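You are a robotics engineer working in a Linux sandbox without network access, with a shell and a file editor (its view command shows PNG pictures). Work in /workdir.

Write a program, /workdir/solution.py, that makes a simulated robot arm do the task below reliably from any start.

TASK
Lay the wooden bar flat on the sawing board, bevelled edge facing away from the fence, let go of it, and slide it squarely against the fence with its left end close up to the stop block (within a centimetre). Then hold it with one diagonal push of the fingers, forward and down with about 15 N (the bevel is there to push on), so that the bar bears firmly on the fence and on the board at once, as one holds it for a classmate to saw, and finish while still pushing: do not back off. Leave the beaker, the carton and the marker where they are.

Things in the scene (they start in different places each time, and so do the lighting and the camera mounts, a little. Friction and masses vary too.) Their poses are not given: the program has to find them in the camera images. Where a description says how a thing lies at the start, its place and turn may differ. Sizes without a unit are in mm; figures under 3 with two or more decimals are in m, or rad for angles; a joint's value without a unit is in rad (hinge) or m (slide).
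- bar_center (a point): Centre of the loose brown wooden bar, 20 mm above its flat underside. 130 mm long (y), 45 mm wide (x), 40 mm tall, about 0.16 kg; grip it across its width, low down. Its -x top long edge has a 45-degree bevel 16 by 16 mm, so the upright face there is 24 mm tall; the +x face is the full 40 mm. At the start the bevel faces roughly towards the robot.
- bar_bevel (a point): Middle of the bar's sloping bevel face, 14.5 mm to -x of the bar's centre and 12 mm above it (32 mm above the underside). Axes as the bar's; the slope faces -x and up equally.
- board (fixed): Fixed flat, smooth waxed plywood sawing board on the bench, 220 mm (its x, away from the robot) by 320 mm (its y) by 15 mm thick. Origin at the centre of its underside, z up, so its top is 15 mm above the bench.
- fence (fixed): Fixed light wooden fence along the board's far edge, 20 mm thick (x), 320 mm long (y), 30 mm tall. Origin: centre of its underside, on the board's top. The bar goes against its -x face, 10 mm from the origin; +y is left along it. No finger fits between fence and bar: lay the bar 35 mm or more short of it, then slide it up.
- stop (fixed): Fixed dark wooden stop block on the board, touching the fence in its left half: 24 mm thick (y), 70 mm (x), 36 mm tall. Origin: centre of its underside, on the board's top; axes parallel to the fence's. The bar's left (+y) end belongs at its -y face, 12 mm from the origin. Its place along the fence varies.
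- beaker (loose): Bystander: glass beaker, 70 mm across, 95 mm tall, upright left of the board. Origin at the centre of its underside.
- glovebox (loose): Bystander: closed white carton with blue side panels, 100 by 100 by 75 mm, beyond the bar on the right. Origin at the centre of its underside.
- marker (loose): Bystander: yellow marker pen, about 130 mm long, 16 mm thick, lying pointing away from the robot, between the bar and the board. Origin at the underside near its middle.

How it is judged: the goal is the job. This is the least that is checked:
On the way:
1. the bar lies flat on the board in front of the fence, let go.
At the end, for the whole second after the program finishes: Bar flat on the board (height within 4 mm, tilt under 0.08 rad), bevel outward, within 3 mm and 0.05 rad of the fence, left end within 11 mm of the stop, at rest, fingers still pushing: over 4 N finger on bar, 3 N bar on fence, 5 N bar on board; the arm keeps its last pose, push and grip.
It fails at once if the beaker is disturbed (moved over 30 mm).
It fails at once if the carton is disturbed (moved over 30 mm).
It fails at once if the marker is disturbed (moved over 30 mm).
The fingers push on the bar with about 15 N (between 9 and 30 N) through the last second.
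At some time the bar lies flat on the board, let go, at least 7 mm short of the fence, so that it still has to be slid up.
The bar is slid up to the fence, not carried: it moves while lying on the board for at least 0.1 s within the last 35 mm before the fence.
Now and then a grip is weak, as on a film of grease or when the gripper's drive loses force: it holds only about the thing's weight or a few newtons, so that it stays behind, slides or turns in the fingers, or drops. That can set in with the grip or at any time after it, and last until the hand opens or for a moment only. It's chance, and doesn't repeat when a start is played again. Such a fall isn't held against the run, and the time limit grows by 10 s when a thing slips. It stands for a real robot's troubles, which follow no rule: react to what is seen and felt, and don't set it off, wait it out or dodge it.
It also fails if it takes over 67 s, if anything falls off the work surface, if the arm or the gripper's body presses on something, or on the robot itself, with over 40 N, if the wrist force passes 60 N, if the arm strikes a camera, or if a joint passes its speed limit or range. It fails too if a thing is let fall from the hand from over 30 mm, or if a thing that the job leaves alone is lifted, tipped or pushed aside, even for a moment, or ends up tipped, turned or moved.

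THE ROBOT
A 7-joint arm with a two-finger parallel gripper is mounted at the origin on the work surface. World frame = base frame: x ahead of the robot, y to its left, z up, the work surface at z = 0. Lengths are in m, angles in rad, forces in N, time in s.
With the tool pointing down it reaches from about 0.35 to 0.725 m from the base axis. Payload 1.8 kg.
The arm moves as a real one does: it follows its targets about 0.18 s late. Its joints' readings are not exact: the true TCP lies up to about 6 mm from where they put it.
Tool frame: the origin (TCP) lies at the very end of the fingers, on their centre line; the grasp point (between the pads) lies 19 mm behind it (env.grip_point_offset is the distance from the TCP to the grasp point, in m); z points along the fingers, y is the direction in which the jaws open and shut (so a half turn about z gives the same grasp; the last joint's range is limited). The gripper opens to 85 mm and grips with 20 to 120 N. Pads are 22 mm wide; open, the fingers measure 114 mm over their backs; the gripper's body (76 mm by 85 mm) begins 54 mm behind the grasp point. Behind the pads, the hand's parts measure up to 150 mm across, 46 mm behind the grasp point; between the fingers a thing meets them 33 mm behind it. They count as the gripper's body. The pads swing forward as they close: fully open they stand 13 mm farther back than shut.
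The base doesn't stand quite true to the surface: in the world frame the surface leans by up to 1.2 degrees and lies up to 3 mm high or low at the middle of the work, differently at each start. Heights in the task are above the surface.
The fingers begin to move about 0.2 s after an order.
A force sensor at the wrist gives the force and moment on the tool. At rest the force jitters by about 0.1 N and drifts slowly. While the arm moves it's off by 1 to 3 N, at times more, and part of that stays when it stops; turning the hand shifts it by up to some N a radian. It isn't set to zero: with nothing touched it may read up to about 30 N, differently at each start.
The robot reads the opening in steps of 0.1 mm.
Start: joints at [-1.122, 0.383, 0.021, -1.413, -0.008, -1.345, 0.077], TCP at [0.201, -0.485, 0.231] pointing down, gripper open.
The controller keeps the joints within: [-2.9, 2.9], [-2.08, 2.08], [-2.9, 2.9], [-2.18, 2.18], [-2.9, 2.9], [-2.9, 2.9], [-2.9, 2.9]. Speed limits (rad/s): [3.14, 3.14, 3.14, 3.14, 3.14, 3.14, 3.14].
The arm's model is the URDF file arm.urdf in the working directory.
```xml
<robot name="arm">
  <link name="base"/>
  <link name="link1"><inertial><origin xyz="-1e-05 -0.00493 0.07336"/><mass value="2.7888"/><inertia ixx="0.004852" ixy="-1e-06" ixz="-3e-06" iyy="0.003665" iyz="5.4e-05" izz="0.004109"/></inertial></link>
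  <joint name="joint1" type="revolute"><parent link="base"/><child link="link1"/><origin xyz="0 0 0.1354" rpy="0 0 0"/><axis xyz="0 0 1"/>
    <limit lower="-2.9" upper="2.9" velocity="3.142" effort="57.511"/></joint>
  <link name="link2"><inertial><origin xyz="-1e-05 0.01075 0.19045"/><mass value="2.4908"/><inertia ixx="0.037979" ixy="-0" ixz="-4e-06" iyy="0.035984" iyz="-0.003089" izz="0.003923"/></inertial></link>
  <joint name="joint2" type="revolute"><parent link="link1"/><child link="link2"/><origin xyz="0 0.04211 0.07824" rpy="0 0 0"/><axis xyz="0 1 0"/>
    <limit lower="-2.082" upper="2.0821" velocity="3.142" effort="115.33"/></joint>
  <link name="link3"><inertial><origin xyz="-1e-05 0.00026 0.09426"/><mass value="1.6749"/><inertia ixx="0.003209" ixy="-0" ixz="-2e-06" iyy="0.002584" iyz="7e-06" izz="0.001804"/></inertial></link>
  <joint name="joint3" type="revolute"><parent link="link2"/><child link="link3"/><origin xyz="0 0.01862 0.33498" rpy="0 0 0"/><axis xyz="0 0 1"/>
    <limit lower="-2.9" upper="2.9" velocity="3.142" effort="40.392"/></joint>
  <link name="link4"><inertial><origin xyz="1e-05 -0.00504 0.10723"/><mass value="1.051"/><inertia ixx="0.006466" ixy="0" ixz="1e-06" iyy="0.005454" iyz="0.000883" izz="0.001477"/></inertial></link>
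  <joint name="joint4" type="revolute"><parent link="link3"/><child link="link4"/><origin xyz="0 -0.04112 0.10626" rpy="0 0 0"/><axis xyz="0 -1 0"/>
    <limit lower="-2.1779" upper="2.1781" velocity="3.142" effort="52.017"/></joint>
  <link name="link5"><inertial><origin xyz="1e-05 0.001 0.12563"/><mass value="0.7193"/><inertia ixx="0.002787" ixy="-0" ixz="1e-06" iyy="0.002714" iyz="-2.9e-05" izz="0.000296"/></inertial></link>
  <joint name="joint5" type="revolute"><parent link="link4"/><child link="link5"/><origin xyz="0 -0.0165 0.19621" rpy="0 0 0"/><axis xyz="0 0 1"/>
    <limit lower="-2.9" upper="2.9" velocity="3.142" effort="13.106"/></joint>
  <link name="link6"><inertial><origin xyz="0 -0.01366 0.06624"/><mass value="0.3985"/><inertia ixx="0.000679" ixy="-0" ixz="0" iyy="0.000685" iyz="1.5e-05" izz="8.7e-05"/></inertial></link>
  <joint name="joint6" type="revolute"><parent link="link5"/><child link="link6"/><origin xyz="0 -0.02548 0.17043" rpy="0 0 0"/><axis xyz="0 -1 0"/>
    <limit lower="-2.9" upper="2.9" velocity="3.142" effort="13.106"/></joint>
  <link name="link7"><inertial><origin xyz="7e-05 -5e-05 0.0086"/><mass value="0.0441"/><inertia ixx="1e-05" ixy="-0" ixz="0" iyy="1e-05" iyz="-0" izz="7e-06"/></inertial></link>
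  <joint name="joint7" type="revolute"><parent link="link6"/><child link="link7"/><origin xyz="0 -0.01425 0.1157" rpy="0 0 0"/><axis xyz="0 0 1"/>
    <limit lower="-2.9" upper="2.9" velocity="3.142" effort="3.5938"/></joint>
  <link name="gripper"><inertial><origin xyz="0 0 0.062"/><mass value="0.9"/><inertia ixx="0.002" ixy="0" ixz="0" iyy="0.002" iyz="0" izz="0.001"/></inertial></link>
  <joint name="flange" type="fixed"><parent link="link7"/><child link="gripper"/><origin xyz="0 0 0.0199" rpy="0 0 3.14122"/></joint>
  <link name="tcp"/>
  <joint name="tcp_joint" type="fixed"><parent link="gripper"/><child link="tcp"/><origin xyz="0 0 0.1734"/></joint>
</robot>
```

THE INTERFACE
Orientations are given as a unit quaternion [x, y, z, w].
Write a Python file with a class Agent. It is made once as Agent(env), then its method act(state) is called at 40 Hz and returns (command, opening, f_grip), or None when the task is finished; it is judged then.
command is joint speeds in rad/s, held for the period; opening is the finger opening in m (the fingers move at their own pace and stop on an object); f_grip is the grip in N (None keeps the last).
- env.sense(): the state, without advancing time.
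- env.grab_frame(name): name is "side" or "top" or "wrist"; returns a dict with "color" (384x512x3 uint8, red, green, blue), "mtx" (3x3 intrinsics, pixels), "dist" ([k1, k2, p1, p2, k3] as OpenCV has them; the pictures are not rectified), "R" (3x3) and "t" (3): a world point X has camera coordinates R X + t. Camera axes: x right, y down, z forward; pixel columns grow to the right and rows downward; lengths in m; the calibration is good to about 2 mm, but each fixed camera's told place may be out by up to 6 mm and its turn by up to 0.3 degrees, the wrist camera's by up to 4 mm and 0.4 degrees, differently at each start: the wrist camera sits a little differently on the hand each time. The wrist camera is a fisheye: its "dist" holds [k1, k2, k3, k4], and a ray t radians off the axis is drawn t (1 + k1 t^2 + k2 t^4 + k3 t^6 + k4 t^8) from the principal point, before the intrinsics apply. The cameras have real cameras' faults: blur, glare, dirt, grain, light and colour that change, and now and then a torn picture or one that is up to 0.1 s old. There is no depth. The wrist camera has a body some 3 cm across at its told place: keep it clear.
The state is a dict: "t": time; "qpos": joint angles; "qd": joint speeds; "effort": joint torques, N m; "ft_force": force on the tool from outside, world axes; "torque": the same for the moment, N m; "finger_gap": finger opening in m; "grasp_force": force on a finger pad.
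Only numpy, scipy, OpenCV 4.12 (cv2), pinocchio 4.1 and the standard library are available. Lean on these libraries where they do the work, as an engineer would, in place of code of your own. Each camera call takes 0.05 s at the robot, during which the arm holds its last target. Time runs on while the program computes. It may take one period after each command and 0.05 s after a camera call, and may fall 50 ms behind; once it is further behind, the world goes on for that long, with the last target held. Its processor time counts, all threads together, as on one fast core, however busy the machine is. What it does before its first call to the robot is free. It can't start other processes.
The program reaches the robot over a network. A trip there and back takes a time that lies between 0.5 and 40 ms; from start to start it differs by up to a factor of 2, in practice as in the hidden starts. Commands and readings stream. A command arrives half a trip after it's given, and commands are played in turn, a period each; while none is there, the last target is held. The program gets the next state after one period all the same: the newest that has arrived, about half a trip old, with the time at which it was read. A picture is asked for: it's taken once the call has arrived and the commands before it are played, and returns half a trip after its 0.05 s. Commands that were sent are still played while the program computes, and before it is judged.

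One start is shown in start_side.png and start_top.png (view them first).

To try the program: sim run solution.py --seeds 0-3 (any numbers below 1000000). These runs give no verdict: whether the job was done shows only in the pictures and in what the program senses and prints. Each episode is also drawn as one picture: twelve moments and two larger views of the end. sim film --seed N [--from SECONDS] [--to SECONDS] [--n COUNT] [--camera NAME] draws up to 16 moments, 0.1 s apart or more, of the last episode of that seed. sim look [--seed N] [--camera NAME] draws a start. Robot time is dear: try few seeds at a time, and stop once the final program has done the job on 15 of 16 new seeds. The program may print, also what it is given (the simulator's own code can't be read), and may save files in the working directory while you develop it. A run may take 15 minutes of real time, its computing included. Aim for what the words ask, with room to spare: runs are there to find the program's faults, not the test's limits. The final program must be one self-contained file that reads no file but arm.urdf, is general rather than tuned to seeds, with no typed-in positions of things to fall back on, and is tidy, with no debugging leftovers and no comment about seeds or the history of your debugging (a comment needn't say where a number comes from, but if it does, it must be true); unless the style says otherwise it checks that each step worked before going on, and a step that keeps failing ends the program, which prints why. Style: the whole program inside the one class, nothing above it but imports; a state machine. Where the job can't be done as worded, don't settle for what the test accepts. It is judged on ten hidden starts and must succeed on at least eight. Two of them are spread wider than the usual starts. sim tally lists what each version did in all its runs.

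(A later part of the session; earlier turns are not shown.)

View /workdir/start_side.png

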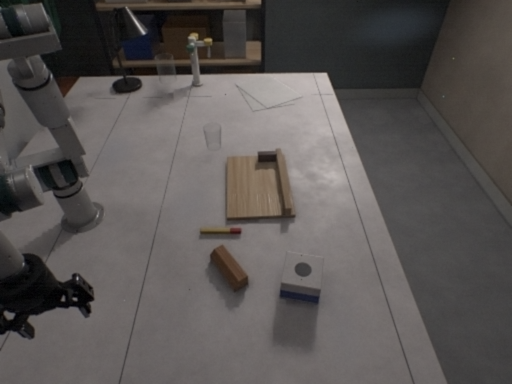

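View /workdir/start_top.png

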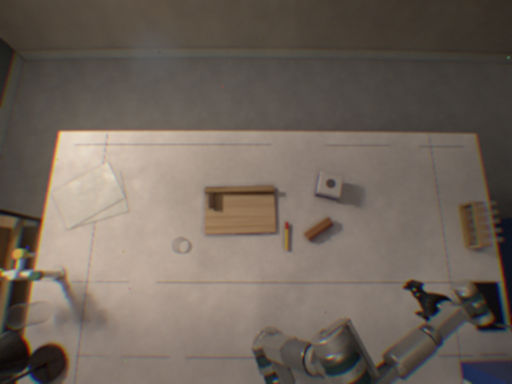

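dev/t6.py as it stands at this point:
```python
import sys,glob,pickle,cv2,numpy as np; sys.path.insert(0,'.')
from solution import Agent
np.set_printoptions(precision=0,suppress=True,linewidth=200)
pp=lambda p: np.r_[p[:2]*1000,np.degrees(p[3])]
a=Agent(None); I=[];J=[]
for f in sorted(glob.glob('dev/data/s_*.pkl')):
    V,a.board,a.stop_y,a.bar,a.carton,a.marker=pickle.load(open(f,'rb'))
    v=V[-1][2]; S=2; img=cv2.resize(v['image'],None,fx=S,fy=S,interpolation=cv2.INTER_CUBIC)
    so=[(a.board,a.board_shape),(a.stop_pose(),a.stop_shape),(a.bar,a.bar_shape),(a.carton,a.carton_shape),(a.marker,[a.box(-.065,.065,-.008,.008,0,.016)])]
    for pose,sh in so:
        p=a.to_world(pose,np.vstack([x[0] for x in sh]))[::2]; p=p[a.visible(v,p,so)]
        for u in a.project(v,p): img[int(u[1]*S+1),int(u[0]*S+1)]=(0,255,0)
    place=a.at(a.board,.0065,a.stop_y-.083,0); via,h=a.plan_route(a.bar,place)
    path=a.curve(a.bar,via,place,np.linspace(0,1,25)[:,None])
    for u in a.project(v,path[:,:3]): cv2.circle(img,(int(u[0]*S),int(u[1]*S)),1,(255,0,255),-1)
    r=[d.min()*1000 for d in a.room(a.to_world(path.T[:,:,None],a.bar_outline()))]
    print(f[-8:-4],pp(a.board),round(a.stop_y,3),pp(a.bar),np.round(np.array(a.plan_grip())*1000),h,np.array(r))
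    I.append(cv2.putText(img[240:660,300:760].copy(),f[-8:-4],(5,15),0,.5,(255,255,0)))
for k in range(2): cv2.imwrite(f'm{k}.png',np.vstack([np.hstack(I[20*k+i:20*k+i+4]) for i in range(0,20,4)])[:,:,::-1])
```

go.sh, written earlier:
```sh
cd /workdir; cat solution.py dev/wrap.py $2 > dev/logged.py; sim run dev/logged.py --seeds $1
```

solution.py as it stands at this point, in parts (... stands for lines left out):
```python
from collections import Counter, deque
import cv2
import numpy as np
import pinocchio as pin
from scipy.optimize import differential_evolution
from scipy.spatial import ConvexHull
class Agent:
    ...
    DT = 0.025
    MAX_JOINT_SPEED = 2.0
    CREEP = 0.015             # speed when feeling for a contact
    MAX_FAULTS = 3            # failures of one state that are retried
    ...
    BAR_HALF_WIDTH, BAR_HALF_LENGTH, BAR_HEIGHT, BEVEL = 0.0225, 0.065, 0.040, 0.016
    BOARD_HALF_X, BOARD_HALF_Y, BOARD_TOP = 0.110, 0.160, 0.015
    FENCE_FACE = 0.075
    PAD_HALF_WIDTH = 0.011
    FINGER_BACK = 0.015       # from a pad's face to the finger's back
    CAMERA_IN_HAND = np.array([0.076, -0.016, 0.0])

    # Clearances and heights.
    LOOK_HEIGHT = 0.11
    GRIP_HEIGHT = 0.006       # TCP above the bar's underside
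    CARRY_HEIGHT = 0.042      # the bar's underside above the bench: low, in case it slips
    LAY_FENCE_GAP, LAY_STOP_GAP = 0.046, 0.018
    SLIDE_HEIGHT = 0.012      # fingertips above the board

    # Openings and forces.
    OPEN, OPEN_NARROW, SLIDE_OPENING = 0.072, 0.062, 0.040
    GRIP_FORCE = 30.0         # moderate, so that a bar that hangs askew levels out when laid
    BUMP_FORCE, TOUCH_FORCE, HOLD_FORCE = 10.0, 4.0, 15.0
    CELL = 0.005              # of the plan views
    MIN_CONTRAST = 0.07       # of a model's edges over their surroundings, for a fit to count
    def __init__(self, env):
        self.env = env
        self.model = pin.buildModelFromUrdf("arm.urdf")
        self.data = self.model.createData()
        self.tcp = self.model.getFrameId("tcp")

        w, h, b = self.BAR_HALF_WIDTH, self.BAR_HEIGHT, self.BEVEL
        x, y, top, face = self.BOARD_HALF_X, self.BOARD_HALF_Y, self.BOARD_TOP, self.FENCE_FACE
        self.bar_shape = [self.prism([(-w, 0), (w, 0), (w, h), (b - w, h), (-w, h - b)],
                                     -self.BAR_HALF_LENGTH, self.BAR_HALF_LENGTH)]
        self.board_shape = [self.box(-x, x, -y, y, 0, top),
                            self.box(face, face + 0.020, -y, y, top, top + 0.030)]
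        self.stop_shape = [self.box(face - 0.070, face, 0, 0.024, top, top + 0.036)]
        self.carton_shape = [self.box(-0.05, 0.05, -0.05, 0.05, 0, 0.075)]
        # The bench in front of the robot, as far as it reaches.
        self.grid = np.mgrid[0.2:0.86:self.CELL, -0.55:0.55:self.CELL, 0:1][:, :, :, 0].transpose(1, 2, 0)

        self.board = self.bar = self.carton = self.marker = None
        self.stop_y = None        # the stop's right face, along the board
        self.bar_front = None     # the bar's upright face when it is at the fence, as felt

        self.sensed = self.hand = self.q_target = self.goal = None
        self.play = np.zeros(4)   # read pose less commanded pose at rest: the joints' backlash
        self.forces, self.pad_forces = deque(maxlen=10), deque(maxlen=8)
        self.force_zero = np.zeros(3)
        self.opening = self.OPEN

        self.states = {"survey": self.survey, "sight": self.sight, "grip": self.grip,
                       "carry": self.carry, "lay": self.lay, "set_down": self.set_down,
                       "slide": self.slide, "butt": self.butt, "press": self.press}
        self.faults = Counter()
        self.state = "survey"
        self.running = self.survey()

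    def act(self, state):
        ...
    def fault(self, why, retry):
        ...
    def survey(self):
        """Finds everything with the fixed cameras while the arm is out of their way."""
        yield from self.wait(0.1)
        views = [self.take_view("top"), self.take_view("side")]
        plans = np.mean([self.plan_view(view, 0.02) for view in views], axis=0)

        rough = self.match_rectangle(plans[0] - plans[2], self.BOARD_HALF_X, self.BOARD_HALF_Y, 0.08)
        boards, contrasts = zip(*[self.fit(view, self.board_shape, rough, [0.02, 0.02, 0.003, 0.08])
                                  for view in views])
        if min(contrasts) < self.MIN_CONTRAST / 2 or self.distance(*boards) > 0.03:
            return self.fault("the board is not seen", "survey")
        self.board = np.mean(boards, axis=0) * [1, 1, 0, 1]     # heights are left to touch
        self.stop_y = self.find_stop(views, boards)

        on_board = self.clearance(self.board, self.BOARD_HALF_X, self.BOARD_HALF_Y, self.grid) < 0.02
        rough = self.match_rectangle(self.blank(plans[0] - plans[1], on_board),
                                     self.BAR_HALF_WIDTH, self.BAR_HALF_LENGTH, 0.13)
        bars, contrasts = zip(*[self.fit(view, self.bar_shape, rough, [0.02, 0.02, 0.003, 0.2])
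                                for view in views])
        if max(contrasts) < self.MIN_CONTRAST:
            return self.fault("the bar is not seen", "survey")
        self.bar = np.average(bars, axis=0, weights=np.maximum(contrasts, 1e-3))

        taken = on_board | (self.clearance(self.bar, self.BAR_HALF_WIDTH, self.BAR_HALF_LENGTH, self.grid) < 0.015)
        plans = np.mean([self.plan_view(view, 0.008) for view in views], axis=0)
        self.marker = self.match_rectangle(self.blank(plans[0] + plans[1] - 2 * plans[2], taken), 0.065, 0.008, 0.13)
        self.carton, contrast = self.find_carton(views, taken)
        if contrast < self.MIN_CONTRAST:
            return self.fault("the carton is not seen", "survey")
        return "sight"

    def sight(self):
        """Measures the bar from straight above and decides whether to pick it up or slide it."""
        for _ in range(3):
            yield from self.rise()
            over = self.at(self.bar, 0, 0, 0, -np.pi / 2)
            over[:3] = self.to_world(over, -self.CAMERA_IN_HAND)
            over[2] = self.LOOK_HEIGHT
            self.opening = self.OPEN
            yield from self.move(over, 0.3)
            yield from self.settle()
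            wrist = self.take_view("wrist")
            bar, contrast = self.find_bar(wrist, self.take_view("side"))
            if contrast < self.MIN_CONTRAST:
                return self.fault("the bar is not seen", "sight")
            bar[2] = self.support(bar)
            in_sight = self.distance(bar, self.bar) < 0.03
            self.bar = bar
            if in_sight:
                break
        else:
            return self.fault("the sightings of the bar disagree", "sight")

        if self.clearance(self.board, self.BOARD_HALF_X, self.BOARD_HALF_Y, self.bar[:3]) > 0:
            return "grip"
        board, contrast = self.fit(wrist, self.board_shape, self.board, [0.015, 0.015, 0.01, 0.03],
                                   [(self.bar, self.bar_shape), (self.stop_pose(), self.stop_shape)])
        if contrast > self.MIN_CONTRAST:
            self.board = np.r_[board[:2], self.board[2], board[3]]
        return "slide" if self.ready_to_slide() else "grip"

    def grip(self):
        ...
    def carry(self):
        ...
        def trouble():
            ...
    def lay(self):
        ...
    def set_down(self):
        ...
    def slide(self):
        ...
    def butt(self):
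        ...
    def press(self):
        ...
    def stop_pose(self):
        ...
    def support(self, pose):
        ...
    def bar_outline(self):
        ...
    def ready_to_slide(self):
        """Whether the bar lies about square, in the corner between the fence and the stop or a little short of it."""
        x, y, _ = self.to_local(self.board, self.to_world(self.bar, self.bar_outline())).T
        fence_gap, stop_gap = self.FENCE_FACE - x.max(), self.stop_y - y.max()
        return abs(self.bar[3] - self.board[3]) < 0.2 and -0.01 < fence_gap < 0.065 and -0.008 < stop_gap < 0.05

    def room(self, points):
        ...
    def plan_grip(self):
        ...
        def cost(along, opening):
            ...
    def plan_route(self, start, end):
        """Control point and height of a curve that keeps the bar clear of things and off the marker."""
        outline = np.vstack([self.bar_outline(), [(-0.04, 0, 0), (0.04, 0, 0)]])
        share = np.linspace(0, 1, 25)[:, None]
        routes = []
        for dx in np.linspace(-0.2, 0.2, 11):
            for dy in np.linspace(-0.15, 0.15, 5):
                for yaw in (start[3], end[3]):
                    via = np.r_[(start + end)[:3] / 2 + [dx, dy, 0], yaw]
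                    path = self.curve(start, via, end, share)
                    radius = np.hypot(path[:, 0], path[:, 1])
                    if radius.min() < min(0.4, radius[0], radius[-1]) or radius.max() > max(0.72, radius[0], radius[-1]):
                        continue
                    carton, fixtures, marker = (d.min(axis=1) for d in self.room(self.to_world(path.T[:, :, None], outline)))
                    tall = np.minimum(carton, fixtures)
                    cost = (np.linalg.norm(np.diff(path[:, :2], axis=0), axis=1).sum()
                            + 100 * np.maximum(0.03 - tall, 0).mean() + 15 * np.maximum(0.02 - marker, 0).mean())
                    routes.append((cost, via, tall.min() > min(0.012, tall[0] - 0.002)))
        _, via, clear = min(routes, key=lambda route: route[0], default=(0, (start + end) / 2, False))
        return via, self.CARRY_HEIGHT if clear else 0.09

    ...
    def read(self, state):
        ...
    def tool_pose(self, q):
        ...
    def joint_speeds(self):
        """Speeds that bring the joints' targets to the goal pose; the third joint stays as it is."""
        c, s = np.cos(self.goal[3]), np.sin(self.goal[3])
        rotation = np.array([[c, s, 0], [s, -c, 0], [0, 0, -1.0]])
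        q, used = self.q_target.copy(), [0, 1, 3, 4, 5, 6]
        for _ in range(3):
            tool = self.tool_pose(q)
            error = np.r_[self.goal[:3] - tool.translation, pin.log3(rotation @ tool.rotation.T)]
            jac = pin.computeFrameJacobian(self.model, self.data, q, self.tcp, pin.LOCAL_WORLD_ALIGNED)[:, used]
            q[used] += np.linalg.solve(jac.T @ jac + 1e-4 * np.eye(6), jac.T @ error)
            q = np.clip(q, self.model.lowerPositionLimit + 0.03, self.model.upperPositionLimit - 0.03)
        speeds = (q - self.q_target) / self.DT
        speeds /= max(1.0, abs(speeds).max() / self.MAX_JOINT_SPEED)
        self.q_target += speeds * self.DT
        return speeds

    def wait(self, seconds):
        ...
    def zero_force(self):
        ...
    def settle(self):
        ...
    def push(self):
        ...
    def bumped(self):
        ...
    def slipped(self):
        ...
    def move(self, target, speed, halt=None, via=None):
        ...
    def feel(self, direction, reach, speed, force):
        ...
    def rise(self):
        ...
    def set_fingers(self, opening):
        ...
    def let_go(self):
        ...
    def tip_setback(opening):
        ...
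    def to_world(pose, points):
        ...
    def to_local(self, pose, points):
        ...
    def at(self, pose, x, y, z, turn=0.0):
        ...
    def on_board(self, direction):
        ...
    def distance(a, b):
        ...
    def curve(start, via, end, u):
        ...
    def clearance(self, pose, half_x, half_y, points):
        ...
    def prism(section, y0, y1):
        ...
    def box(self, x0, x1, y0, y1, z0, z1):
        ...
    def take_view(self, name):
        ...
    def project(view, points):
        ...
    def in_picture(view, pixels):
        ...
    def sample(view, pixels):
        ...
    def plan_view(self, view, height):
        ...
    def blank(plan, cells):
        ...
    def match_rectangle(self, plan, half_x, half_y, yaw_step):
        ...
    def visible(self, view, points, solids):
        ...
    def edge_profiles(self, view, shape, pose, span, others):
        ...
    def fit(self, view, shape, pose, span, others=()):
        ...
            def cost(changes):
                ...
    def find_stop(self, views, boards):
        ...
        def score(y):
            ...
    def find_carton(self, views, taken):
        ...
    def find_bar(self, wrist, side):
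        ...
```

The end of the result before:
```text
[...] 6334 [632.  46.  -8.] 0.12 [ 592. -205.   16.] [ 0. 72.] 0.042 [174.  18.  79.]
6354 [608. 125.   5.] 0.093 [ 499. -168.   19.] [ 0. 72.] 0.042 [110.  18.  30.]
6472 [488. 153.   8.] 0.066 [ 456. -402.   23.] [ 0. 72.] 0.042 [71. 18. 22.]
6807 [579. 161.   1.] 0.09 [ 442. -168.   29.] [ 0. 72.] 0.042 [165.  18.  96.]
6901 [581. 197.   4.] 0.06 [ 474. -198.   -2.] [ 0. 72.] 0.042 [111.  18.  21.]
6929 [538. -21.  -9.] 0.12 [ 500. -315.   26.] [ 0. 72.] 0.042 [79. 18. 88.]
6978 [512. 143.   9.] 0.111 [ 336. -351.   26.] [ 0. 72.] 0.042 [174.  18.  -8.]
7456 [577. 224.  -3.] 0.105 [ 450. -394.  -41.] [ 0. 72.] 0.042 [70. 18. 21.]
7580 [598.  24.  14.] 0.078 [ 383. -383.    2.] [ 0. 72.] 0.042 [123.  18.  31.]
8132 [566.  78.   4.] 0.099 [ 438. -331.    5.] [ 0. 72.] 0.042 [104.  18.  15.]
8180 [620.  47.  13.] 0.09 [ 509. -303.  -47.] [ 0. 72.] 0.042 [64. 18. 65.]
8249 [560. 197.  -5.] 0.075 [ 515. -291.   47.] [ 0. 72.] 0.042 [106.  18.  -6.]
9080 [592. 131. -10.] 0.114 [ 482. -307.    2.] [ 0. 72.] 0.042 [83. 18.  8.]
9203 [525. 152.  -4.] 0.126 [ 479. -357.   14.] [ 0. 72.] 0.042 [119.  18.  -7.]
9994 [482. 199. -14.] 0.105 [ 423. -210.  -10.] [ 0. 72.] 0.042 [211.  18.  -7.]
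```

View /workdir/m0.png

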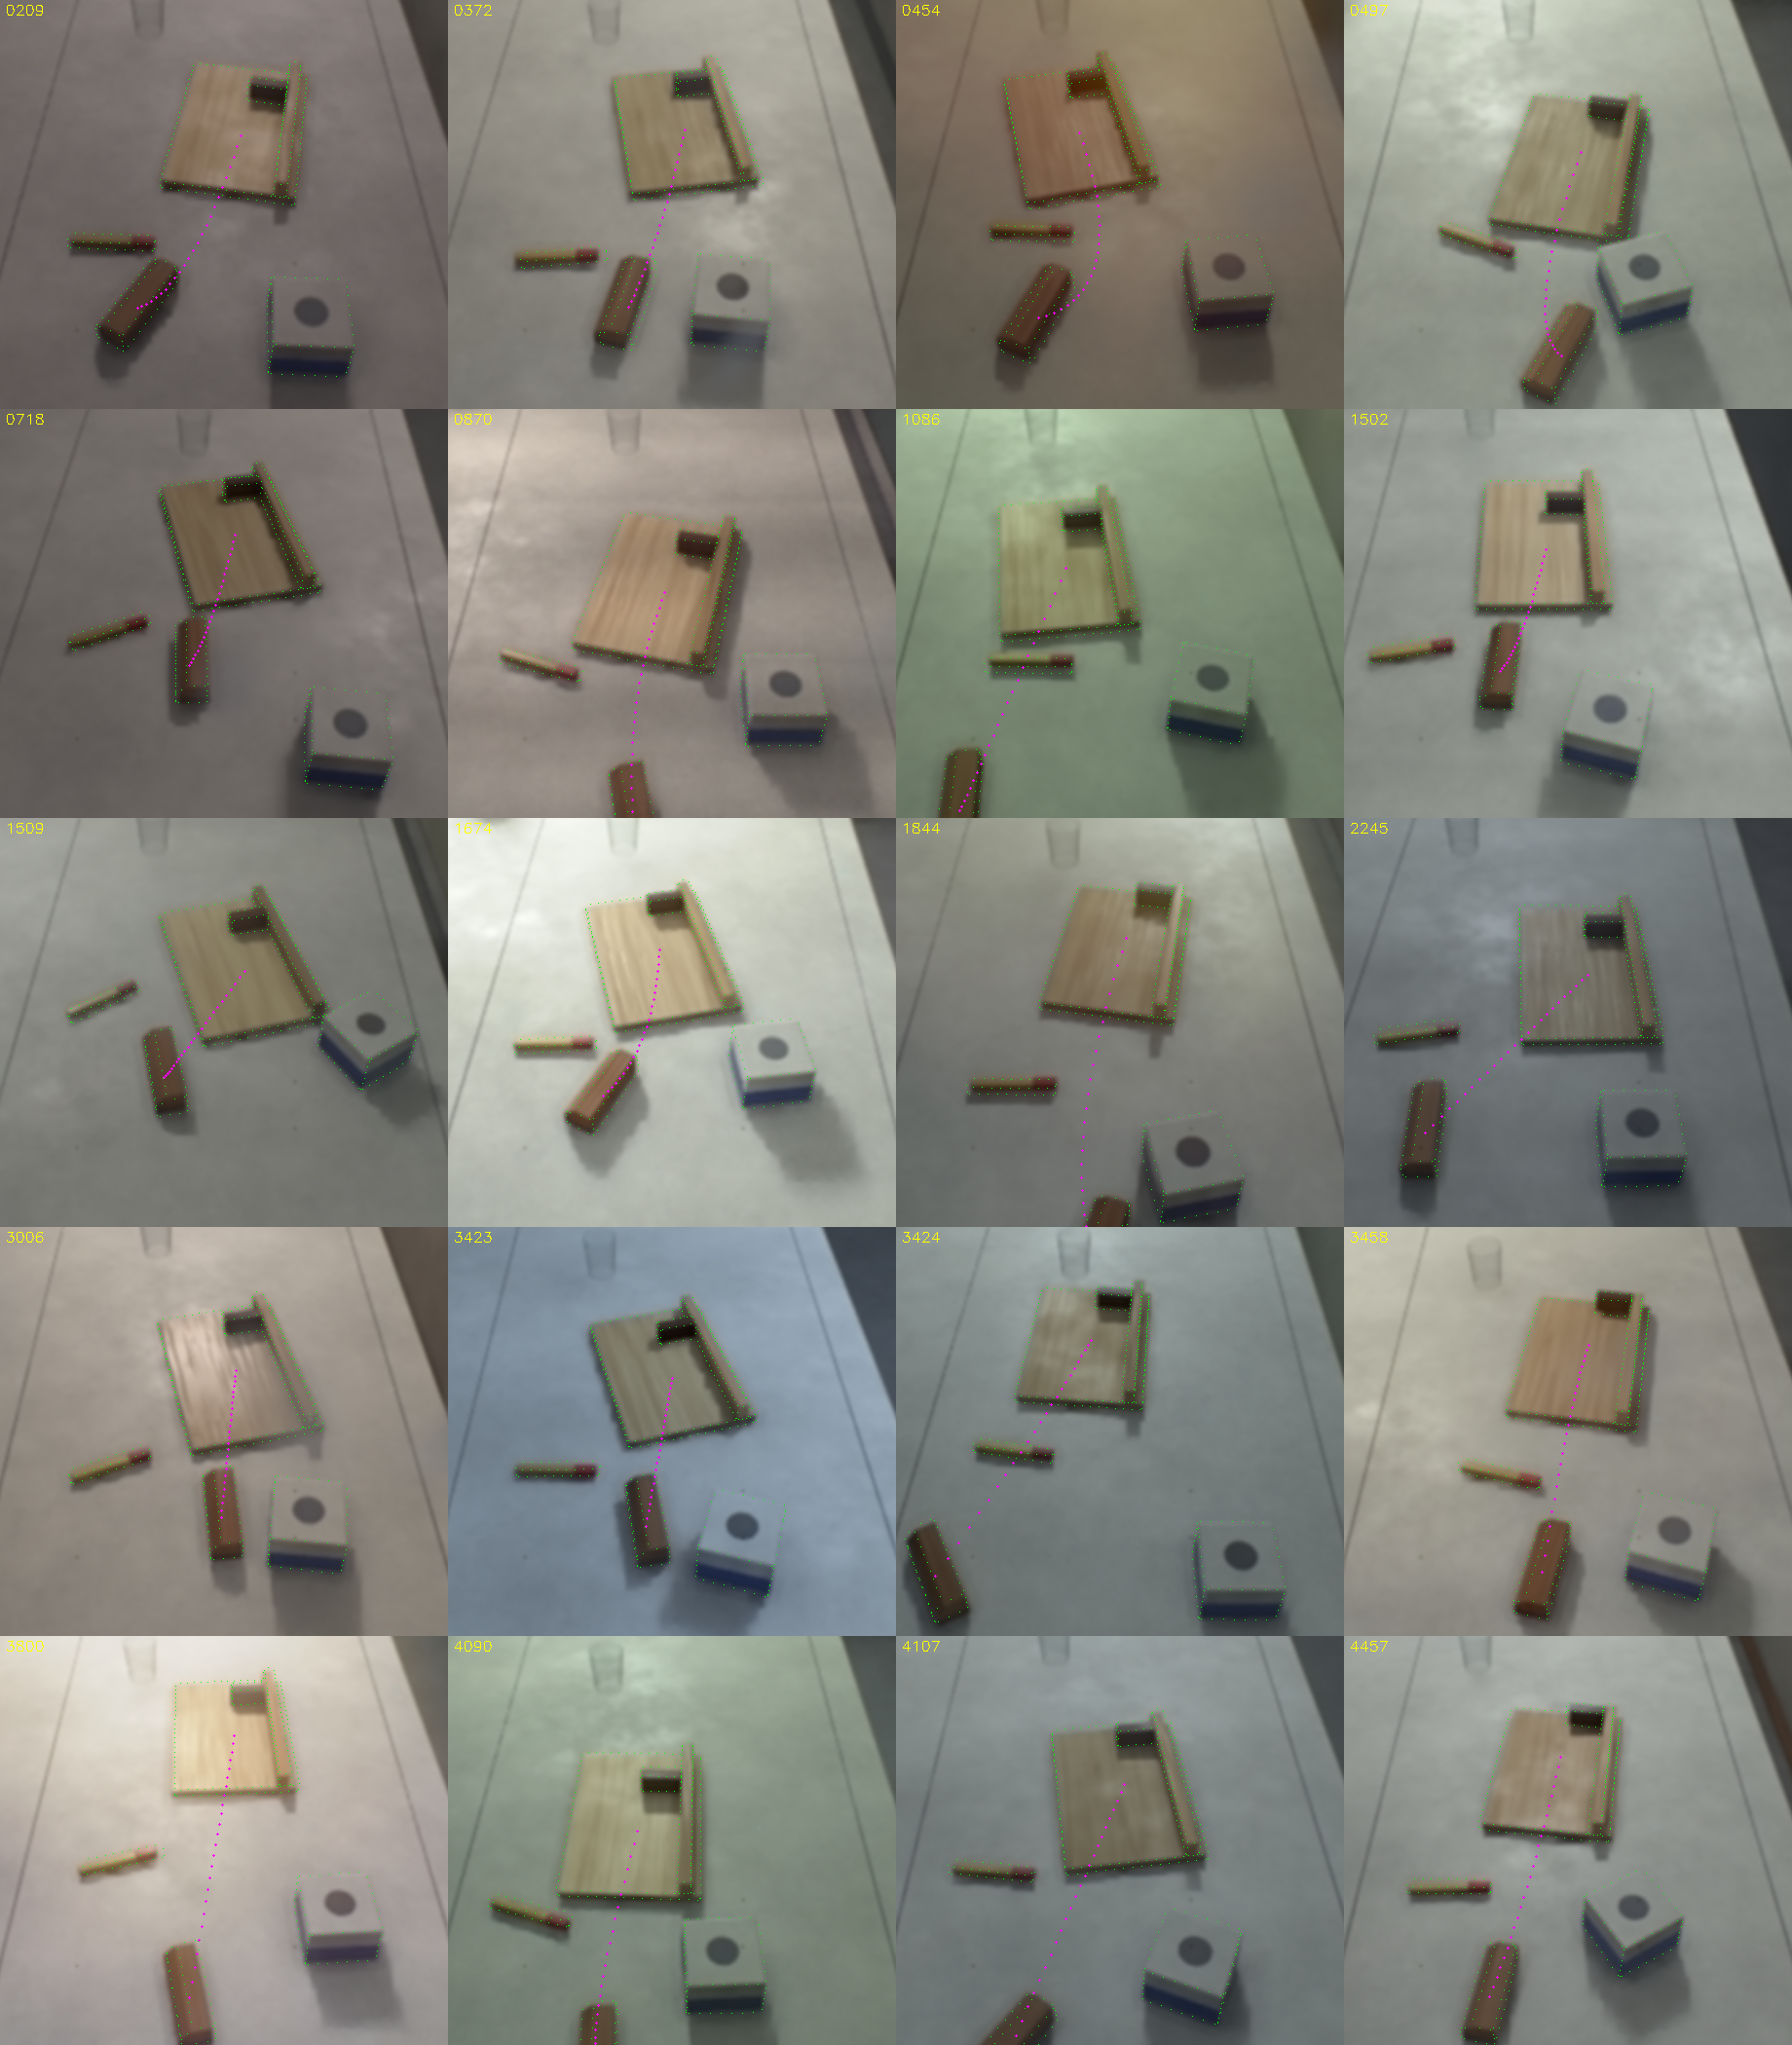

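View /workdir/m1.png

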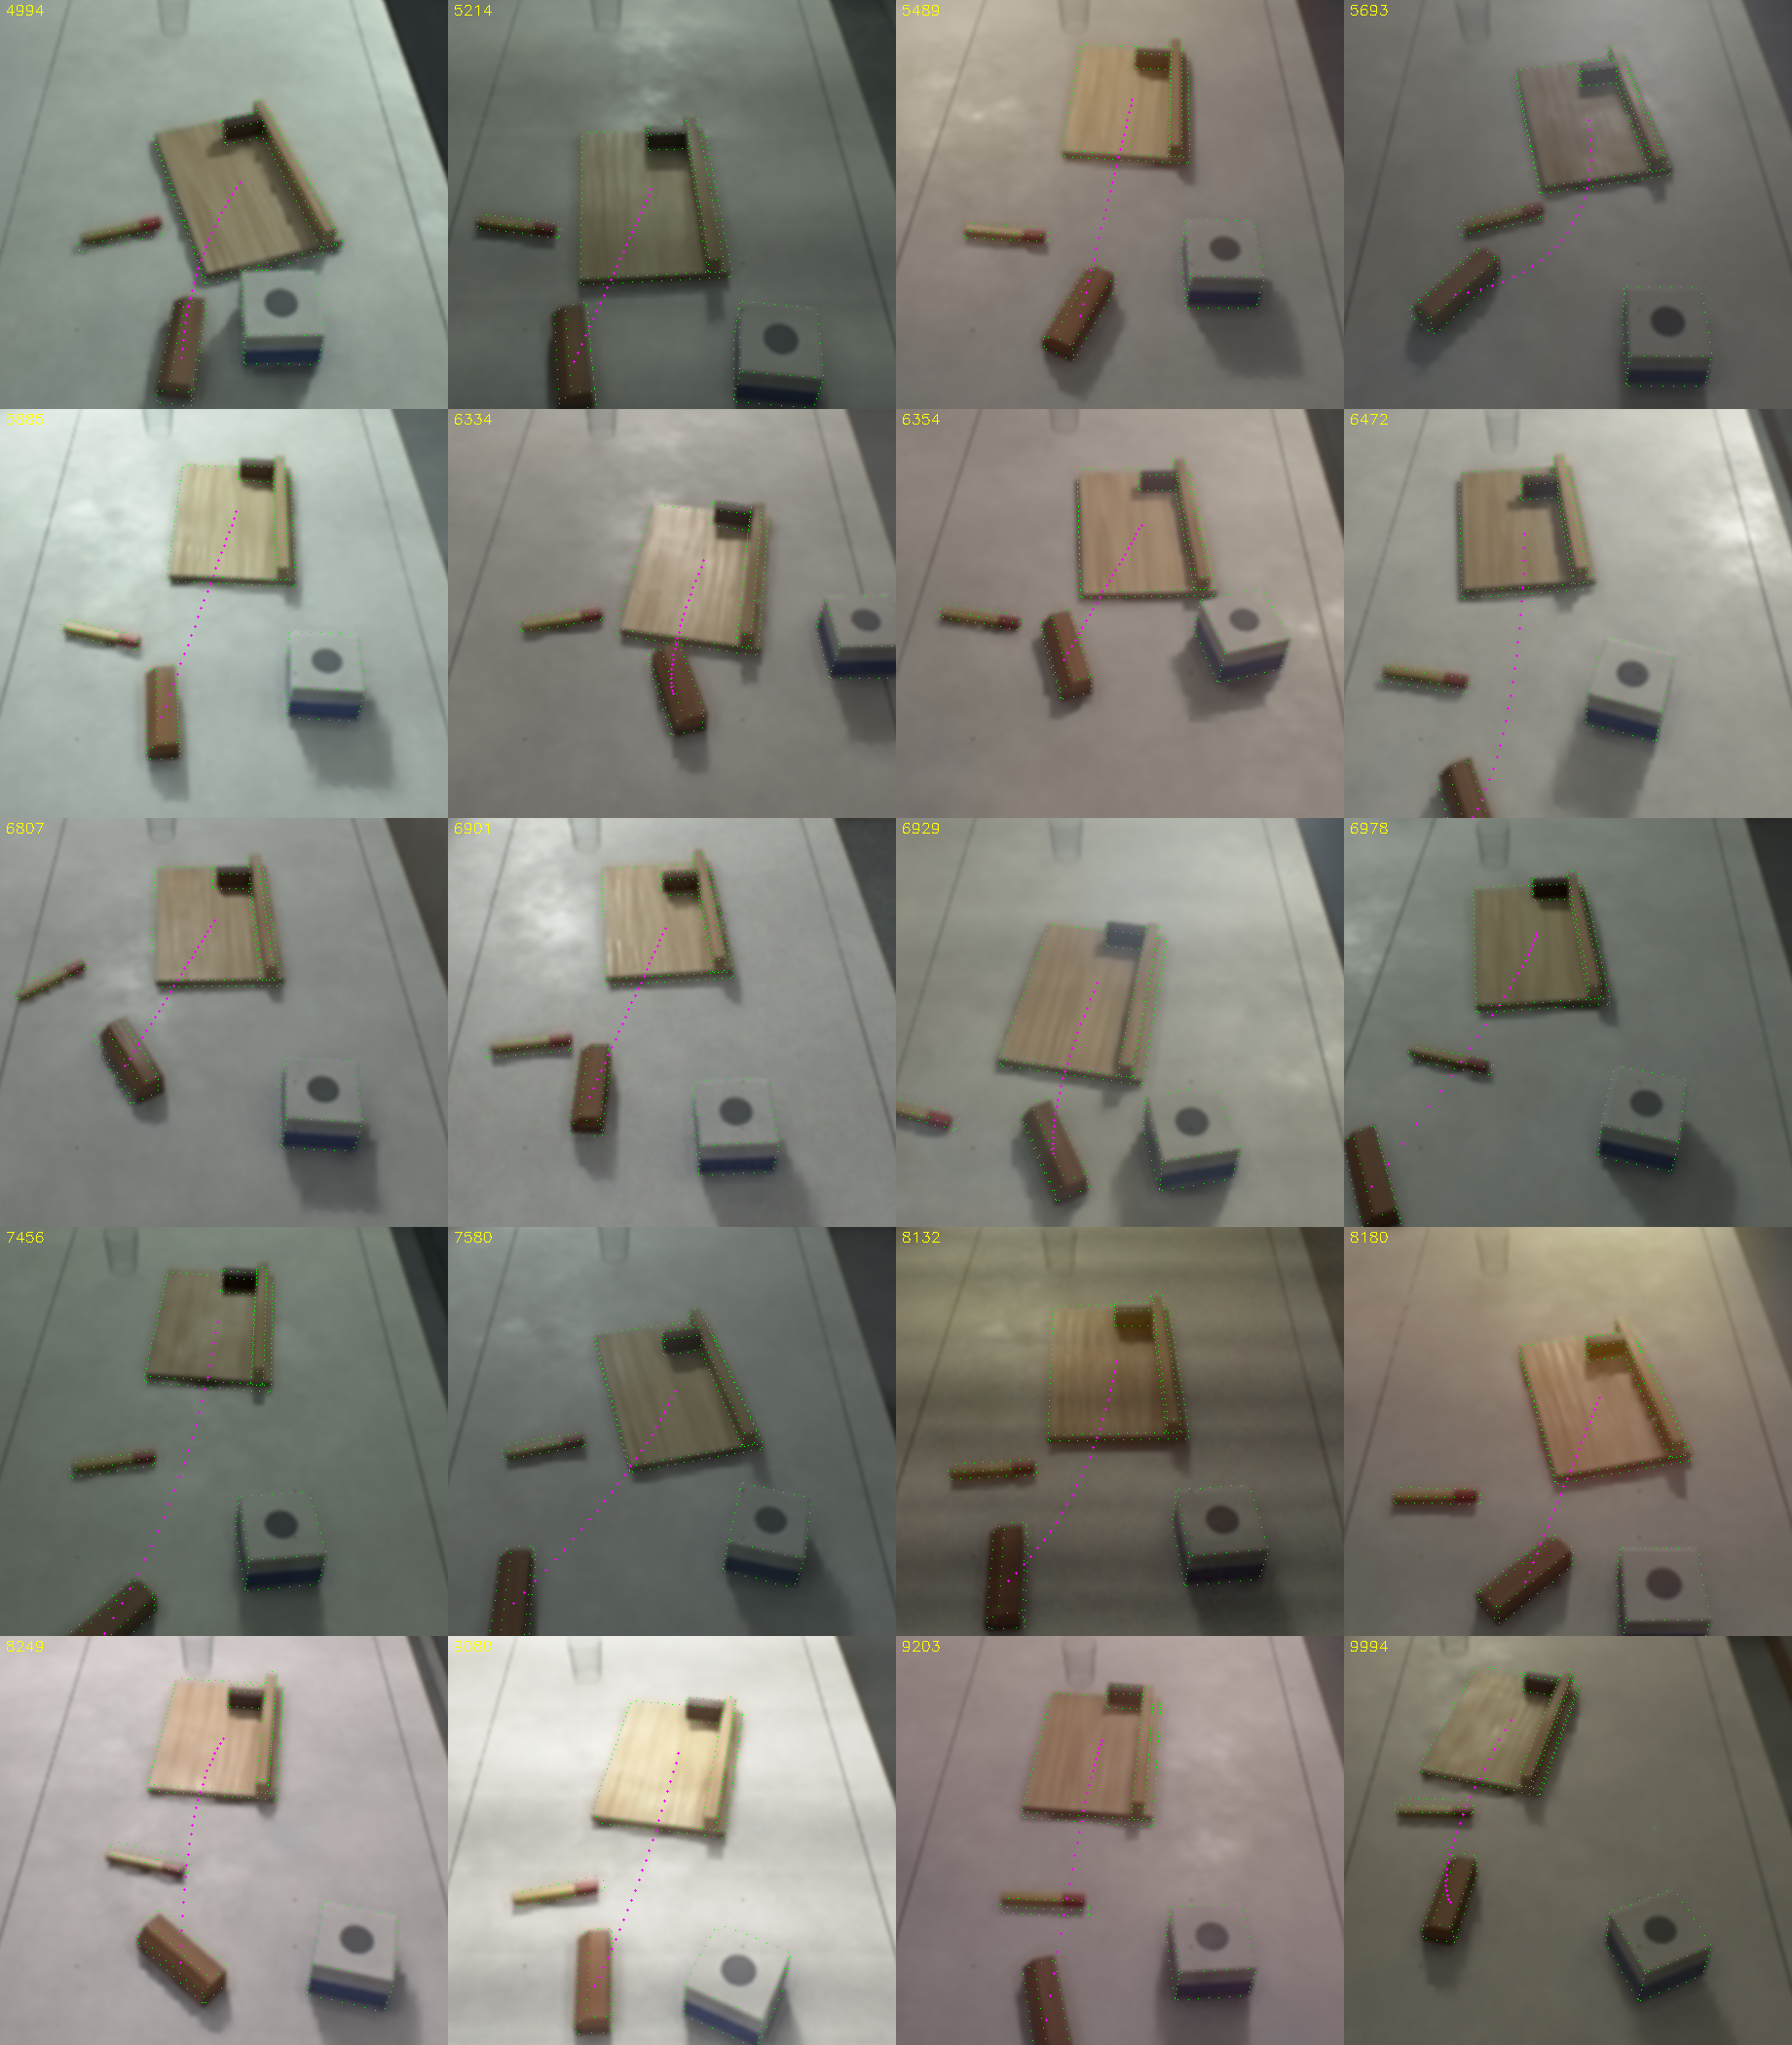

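```bash
cd /workdir; python - <<'E'
s=open('solution.py').read()
def R(a,b,n=1):
    global s
    assert s.count(a)>=1,a
    s=s.replace(a,b)
R("LAY_STOP_GAP = 0.046,","LAY_STOP_GAP = 0.052,")
R("fence_gap < 0.065","fence_gap < 0.08")
R("0.2:0.86:self.CELL, -0.55:0.55:self.CELL","0.2:0.9:self.CELL, -0.58:0.55:self.CELL")
R("+ 15 * np.maximum(0.02 - marker","+ 45 * np.maximum(0.02 - marker")
R("np.linspace(-0.2, 0.2, 11)","np.linspace(-0.15, 0.3, 16)")
R("PositionLimit + 0.03, self.model.upperPositionLimit - 0.03","PositionLimit + 0.02, self.model.upperPositionLimit - 0.02")
R("""        if contrast < self.MIN_CONTRAST:
            return self.fault("the carton is not seen", "survey")
""","""        self.carton_seen = contrast > self.MIN_CONTRAST
""")
R("""        self.stop_y = None  ""","""        self.carton_seen = False
        self.stop_y = None  """)
R("return via, self.CARRY_HEIGHT if clear else 0.09","return via, self.CARRY_HEIGHT if clear and self.carton_seen else self.OVER_CARTON")
R("""    LAY_FENCE_GAP,""","""    OVER_CARTON = 0.09        # the same, when no low route is known to be free
    LAY_FENCE_GAP,""")
open('solution.py','w').write(s)
E
python dev/t6.py | awk '{print $0}' | cut -c1-120 | awk '{printf "%s\n",$0}' | grep -E '^(0454|1086|3424|3458|6978|8249|9080|9203|9994|3006|4994|0497|1844|6334)'
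python - <<'E'
import pickle
for k in '3006 4994 0497 1844 6334 3424 9994 1086'.split(): print(k,(pickle.load(open(f'dev/data/s_{k}.pkl','rb'))[4][:2]*1000).round(1))
E
```

```text
0454 [482. 112.  14.] 0.078 [ 446. -270.  -24.] [ 0. 72.] 0.09 [99. 18.  5.]
0497 [595.  31. -12.] 0.111 [ 566. -336.  -28.] [ 0. 72.] 0.09 [23. 18. 20.]
1086 [493.  59.   7.] 0.072 [ 380. -390.    2.] [ 0. 72.] 0.09 [178.  18.  -5.]
1844 [594. 128. -10.] 0.117 [ 559. -424.  -18.] [ 0. 72.] 0.09 [30. 18. 20.]
3006 [623.  67.  11.] 0.087 [ 593. -228.    4.] [30. 62.] 0.09 [37. 18. 86.]
3424 [510. 168.  -3.] 0.099 [ 328. -329.   30.] [ 0. 72.] 0.09 [259.  18.  -8.]
3458 [603. 147. -10.] 0.126 [ 535. -287.  -14.] [ 0. 72.] 0.09 [89. 18. -2.]
4994 [622.   1.  17.] 0.099 [ 532. -302.   -8.] [ 0. 62.] 0.09 [31. 18. 34.]
6334 [632.  46.  -8.] 0.12 [ 592. -205.   16.] [ 0. 72.] 0.09 [172.  18.  83.]
6978 [512. 143.   9.] 0.111 [ 336. -351.   26.] [ 0. 72.] 0.09 [78. 18. -2.]
8249 [560. 197.  -5.] 0.075 [ 515. -291.   47.] [ 0. 72.] 0.09 [106.  18.  -8.]
9080 [592. 131. -10.] 0.114 [ 482. -307.    2.] [ 0. 72.] 0.09 [76. 18. 19.]
9203 [525. 152.  -4.] 0.126 [ 479. -357.   14.] [ 0. 72.] 0.09 [119.  18.  -7.]
9994 [482. 199. -14.] 0.105 [ 423. -210.  -10.] [ 0. 72.] 0.09 [211.  18.  -7.]
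3006 [ 711. -266.]
4994 [ 664.7 -261.1]
0497 [ 679.9 -245.5]
1844 [ 679.  -318.7]
6334 [ 872.1 -112.5]
3424 [ 732.  -326.8]
9994 [ 715.1 -299.8]
1086 [ 712.7 -234.1]
```

```bash
cd /workdir; sh dev/go.sh 112,115,118,131,135,139 | cut -c1-150 | grep -v -e '> 0.0' -e 'feel.*\[ *[01]\.' 
```

```text
seed 112: ran (46.04 s, 1.0 s of it while the program computed)
  peaks (forces smoothed over 0.04 s; joint_speed as a share of its limit): {'wrist_N': 15.27, 'joint_speed': 0.63}
  printed:
      > 0.1 sight bar [423.3, -209.9, -3.0, -10.2] board [482.5, 199.4, -0.0, -13.9] 0.105 gap 85.3
          find_bar [415.0, -216.1, -16.1, -10.2] 0.26 prior [423.3, -209.9, -3.0, -10.2]
      > 3.0 grip bar [415.0, -216.1, 0.0, -10.2] board [482.5, 199.4, -0.0, -13.9] 0.105 gap 72.0
          feel 7.9 [ 0  0 -1] True world z -12.9 board [  33.9 -420.9  -12.9]
      > 8.7 carry bar [414.1, -216.9, -4.0, -10.2] board [482.5, 199.4, -0.0, -13.9] 0.105 gap 44.3
      > 14.3 lay bar [494.1, 220.0, 40.0, -14.2] board [482.5, 199.4, -0.0, -13.9] 0.105 gap 44.3
          feel 17.7 [ 0  0 -1] True world z 13.5 board [ 6.4 23.  13.5]
      > 18.2 sight bar [494.1, 220.0, 15.0, -14.2] board [482.5, 199.4, -0.0, -13.9] 0.105 gap 62.0
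          find_bar [494.6, 224.7, 4.1, -15.1] 0.20 prior [494.1, 220.0, 15.0, -14.2]
      > 19.8 slide bar [494.6, 224.7, 15.0, -15.1] board [478.1, 190.5, -0.0, -13.7] 0.105 gap 72.0
          feel 25.7 [ 0  0 -1] True world z 4.9 board [-43.5  37.5   4.9]
      > 29.8 butt bar [537.6, 214.2, 7.7, -13.7] board [478.1, 190.5, -7.3, -13.7] 0.105 gap 40.0
      > 34.7 press bar [541.0, 227.9, 7.7, -13.7] board [478.1, 190.5, -7.3, -13.7] 0.105 gap 0.0
    44.3 s: holding the bar with 14.8 N
      > 44.3 done bar [541.0, 227.9, 7.7, -13.7] board [478.1, 190.5, -7.3, -13.7] 0.105 gap -0.0
    dev/data/r_9994.pkl push [  9.8   0.8 -11.1]
seed 115: ran (39.89 s, 1.05 s of it while the program computed)
  peaks (forces smoothed over 0.04 s; joint_speed as a share of its limit): {'wrist_N': 14.55, 'joint_speed': 0.6}
  printed:
      > 0.1 sight bar [592.7, -228.2, -3.3, 3.7] board [622.7, 67.2, 0.0, 11.5] 0.087 gap 85.3
          find_bar [589.2, -233.1, -16.5, 3.3] 0.28 prior [592.7, -228.2, -3.3, 3.7]
      > 3.4 grip bar [589.2, -233.1, 0.0, 3.3] board [622.7, 67.2, 0.0, 11.5] 0.087 gap 72.0
          feel 7.0 [ 0  0 -1] False world z 5.2 board [ -90.1 -260.5    5.2]
      > 7.4 carry bar [588.9, -236.3, -0.8, 3.1] board [622.7, 67.2, 0.0, 11.5] 0.087 gap 44.6
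      > 11.6 lay bar [623.8, 72.3, 41.5, 11.5] board [622.7, 67.2, 0.0, 11.5] 0.087 gap 44.6
          feel 14.8 [ 0  0 -1] True world z 18.2 board [ 2.4 34.8 18.2]
      > 15.2 sight bar [623.8, 72.3, 15.0, 11.5] board [622.7, 67.2, 0.0, 11.5] 0.087 gap 62.0
          find_bar [625.4, 77.8, 5.9, 10.2] 0.24 prior [623.8, 72.3, 15.0, 11.5]
      > 16.8 slide bar [625.4, 77.8, 15.0, 10.2] board [620.9, 65.0, 0.0, 12.0] 0.087 gap 72.0
          feel 22.4 [ 0  0 -1] True world z 8.7 board [-44.3  11.9   8.7]
      > 26.4 butt bar [670.9, 87.5, 11.6, 12.0] board [620.9, 65.0, -3.4, 12.0] 0.087 gap 40.0
          feel 30.8 [-0.2  1.   0. ] True world z 30.6 board [ 50.7 -51.4  34. ]
      > 31.5 press bar [667.4, 104.1, 11.6, 12.0] board [620.9, 65.0, -3.4, 12.0] 0.087 gap 0.0
    38.1 s: holding the bar with 14.8 N
      > 38.1 done bar [667.4, 104.1, 11.6, 12.0] board [620.9, 65.0, -3.4, 12.0] 0.087 gap -0.0
    dev/data/r_3006.pkl push [ 10.1  -0.3 -10.8]
seed 118: ran (40.69 s, 0.99 s of it while the program computed)
  peaks (forces smoothed over 0.04 s; joint_speed as a share of its limit): {'wrist_N': 14.28, 'joint_speed': 0.59}
  printed:
      > 0.1 sight bar [592.2, -205.4, -2.5, 16.2] board [631.7, 45.5, 0.0, -7.8] 0.12 gap 85.3
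          find_bar [588.0, -208.3, -15.8, 15.8] 0.21 prior [592.2, -205.4, -2.5, 16.2]
      > 3.3 grip bar [588.0, -208.3, 0.0, 15.8] board [631.7, 45.5, 0.0, -7.8] 0.12 gap 72.0
          feel 8.3 [ 0  0 -1] True world z -15.0 board [  -8.3 -258.8  -15. ]
      > 9.1 carry bar [588.5, -209.9, -6.3, 16.2] board [631.7, 45.5, 0.0, -7.8] 0.12 gap 44.5
      > 13.3 lay bar [640.6, 82.5, 38.9, -7.7] board [631.7, 45.5, 0.0, -7.8] 0.12 gap 44.5
          feel 15.9 [ 0  0 -1] True world z 17.6 board [ 4.  38.6 17.6]
      > 16.4 sight bar [640.6, 82.5, 15.0, -7.7] board [631.7, 45.5, 0.0, -7.8] 0.12 gap 62.0
          find_bar [644.9, 86.2, 3.6, -8.1] 0.22 prior [640.6, 82.5, 15.0, -7.7]
      > 18.0 slide bar [644.9, 86.2, 15.0, -8.1] board [627.3, 45.8, 0.0, -7.5] 0.12 gap 72.0
          feel 23.5 [ 0  0 -1] True world z 10.2 board [-39.4  43.   10.2]
      > 27.3 butt bar [684.8, 81.0, 13.1, -7.5] board [627.3, 45.8, -1.9, -7.5] 0.12 gap 40.0
      > 32.0 press bar [686.4, 93.2, 13.1, -7.5] board [627.3, 45.8, -1.9, -7.5] 0.12 gap 0.0
    38.9 s: holding the bar with 14.9 N
      > 38.9 done bar [686.4, 93.2, 13.1, -7.5] board [627.3, 45.8, -1.9, -7.5] 0.12 gap -0.0
    dev/data/r_6334.pkl push [ 10.2   1.1 -10.9]
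seed 131: ran (45.56 s, 0.99 s of it while the program computed)
  peaks (forces smoothed over 0.04 s; joint_speed as a share of its limit): {'wrist_N': 14.92, 'joint_speed': 0.57}
  printed:
      > 0.1 sight bar [559.0, -424.3, -3.8, -18.2] board [593.9, 127.9, -0.0, -9.6] 0.117 gap 85.3
          find_bar [559.0, -433.2, -17.0, -18.3] 0.26 prior [559.0, -424.3, -3.8, -18.2]
      > 3.0 grip bar [559.0, -433.2, 0.0, -18.3] board [593.9, 127.9, -0.0, -9.6] 0.117 gap 72.0
          feel 7.8 [ 0  0 -1] True world z -11.3 board [  60.8 -559.3  -11.3]
      > 8.6 carry bar [559.9, -433.6, -3.0, -18.4] board [593.9, 127.9, -0.0, -9.6] 0.117 gap 44.6
      > 15.6 lay bar [603.1, 163.2, 39.8, -9.7] board [593.9, 127.9, -0.0, -9.6] 0.117 gap 44.6
          feel 18.3 [ 0  0 -1] True world z 16.7 board [ 3.8 36.8 16.7]
      > 18.8 sight bar [603.1, 163.2, 15.0, -9.7] board [593.9, 127.9, -0.0, -9.6] 0.117 gap 62.0
          find_bar [606.7, 166.4, 8.1, -10.3] 0.27 prior [603.1, 163.2, 15.0, -9.7]
      > 20.4 slide bar [606.7, 166.4, 15.0, -10.3] board [597.7, 118.5, -0.0, -9.2] 0.117 gap 72.0
          feel 26.0 [ 0  0 -1] True world z 9.2 board [-49.7  48.9   9.2]
      > 29.9 butt bar [654.9, 158.6, 12.0, -9.2] board [597.7, 118.5, -3.0, -9.2] 0.117 gap 40.0
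      > 35.1 press bar [657.0, 171.3, 12.0, -9.2] board [597.7, 118.5, -3.0, -9.2] 0.117 gap 0.0
    43.8 s: holding the bar with 15.2 N
      > 43.8 done bar [657.0, 171.3, 12.0, -9.2] board [597.7, 118.5, -3.0, -9.2] 0.117 gap 0.0
    dev/data/r_1844.pkl push [ 10.    0.9 -11.4]
seed 135: ran (42.87 s, 0.98 s of it while the program computed)
  peaks (forces smoothed over 0.04 s; joint_speed as a share of its limit): {'wrist_N': 14.49, 'joint_speed': 0.61}
  printed:
      > 0.1 sight bar [531.8, -301.9, -3.0, -8.3] board [622.0, 0.7, -0.0, 16.9] 0.099 gap 85.3
          find_bar [529.9, -307.9, -10.1, -7.8] 0.19 prior [531.8, -301.9, -3.0, -8.3]
      > 3.0 grip bar [529.9, -307.9, 0.0, -7.8] board [622.0, 0.7, -0.0, 16.9] 0.099 gap 72.0
          feel 6.8 [ 0  0 -1] False world z 4.7 board [-178.8 -268.8    4.7]
      > 7.3 carry bar [529.8, -309.1, -1.4, -7.2] board [622.0, 0.7, -0.0, 16.9] 0.099 gap 44.6
      > 11.8 lay bar [619.7, 16.3, 41.3, 17.2] board [622.0, 0.7, -0.0, 16.9] 0.099 gap 44.2
          feel 15.0 [ 0  0 -1] True world z 16.8 board [ 2.8 15.6 16.8]
      > 15.5 sight bar [619.7, 16.3, 15.0, 17.2] board [622.0, 0.7, -0.0, 16.9] 0.099 gap 62.0
          find_bar [622.8, 19.7, 9.0, 16.9] 0.19 prior [619.7, 16.3, 15.0, 17.2]
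      > 17.1 slide bar [622.8, 19.7, 15.0, 16.9] board [620.8, -3.2, -0.0, 17.0] 0.099 gap 72.0
          feel 22.6 [ 0  0 -1] True world z 9.4 board [-42.7  21.3   9.4]
      > 26.5 butt bar [665.2, 32.7, 12.3, 17.0] board [620.8, -3.2, -2.7, 17.0] 0.099 gap 40.0
          feel 30.7 [-0.3  1.   0. ] True world z 32.0 board [ 48.  -44.7  34.7]
      > 31.4 press bar [661.1, 46.1, 12.3, 17.0] board [620.8, -3.2, -2.7, 17.0] 0.099 gap 0.0
    41.1 s: holding the bar with 14.6 N
      > 41.1 done bar [661.1, 46.1, 12.3, 17.0] board [620.8, -3.2, -2.7, 17.0] 0.099 gap -0.0
    dev/data/r_4994.pkl push [ 10.3  -1.  -10.3]
seed 139: ran (41.88 s, 1.03 s of it while the program computed)
  peaks (forces smoothed over 0.04 s; joint_speed as a share of its limit): {'wrist_N': 14.79, 'joint_speed': 0.62}
  printed:
      > 0.1 sight bar [565.7, -335.9, -3.6, -27.6] board [595.1, 31.3, -0.0, -12.1] 0.111 gap 85.3
          find_bar [560.8, -336.2, -16.8, -27.8] 0.26 prior [565.7, -335.9, -3.6, -27.6]
      > 3.1 grip bar [560.8, -336.2, 0.0, -27.8] board [595.1, 31.3, -0.0, -12.1] 0.111 gap 72.0
          feel 8.0 [ 0  0 -1] True world z -12.6 board [  43.5 -367.7  -12.6]
      > 8.9 carry bar [560.1, -337.2, -4.2, -28.1] board [595.1, 31.3, -0.0, -12.1] 0.111 gap 44.8
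      > 14.1 lay bar [603.4, 59.9, 39.7, -12.2] board [595.1, 31.3, -0.0, -12.1] 0.111 gap 44.8
          feel 16.7 [ 0  0 -1] True world z 19.4 board [ 2.4 29.8 19.4]
      > 17.1 sight bar [603.4, 59.9, 15.0, -12.2] board [595.1, 31.3, -0.0, -12.1] 0.111 gap 62.0
          find_bar [608.1, 64.0, 14.0, -12.7] 0.21 prior [603.4, 59.9, 15.0, -12.2]
      > 18.7 slide bar [608.1, 64.0, 15.0, -12.7] board [589.8, 31.7, -0.0, -12.6] 0.111 gap 72.0
          feel 24.1 [ 0  0 -1] True world z 11.8 board [-40.8  35.9  11.8]
      > 27.9 butt bar [649.5, 54.7, 14.7, -12.6] board [589.8, 31.7, -0.3, -12.6] 0.111 gap 40.0
      > 32.6 press bar [652.2, 66.9, 14.7, -12.6] board [589.8, 31.7, -0.3, -12.6] 0.111 gap 0.0
    40.1 s: holding the bar with 14.9 N
      > 40.1 done bar [652.2, 66.9, 14.7, -12.6] board [589.8, 31.7, -0.3, -12.6] 0.111 gap 0.0
    dev/data/r_0497.pkl push [  9.9   0.9 -11.1]
seed 112 drawn, picture: /workdir/pics/film_77_112.png
seed 115 drawn, picture: /workdir/pics/film_77_115.png
seed 118 drawn, picture: /workdir/pics/film_77_118.png
seed 131 drawn, picture: /workdir/pics/film_77_131.png
seed 135 drawn, picture: /workdir/pics/film_77_135.png
seed 139 drawn, picture: /workdir/pics/film_77_139.png
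6 run
```

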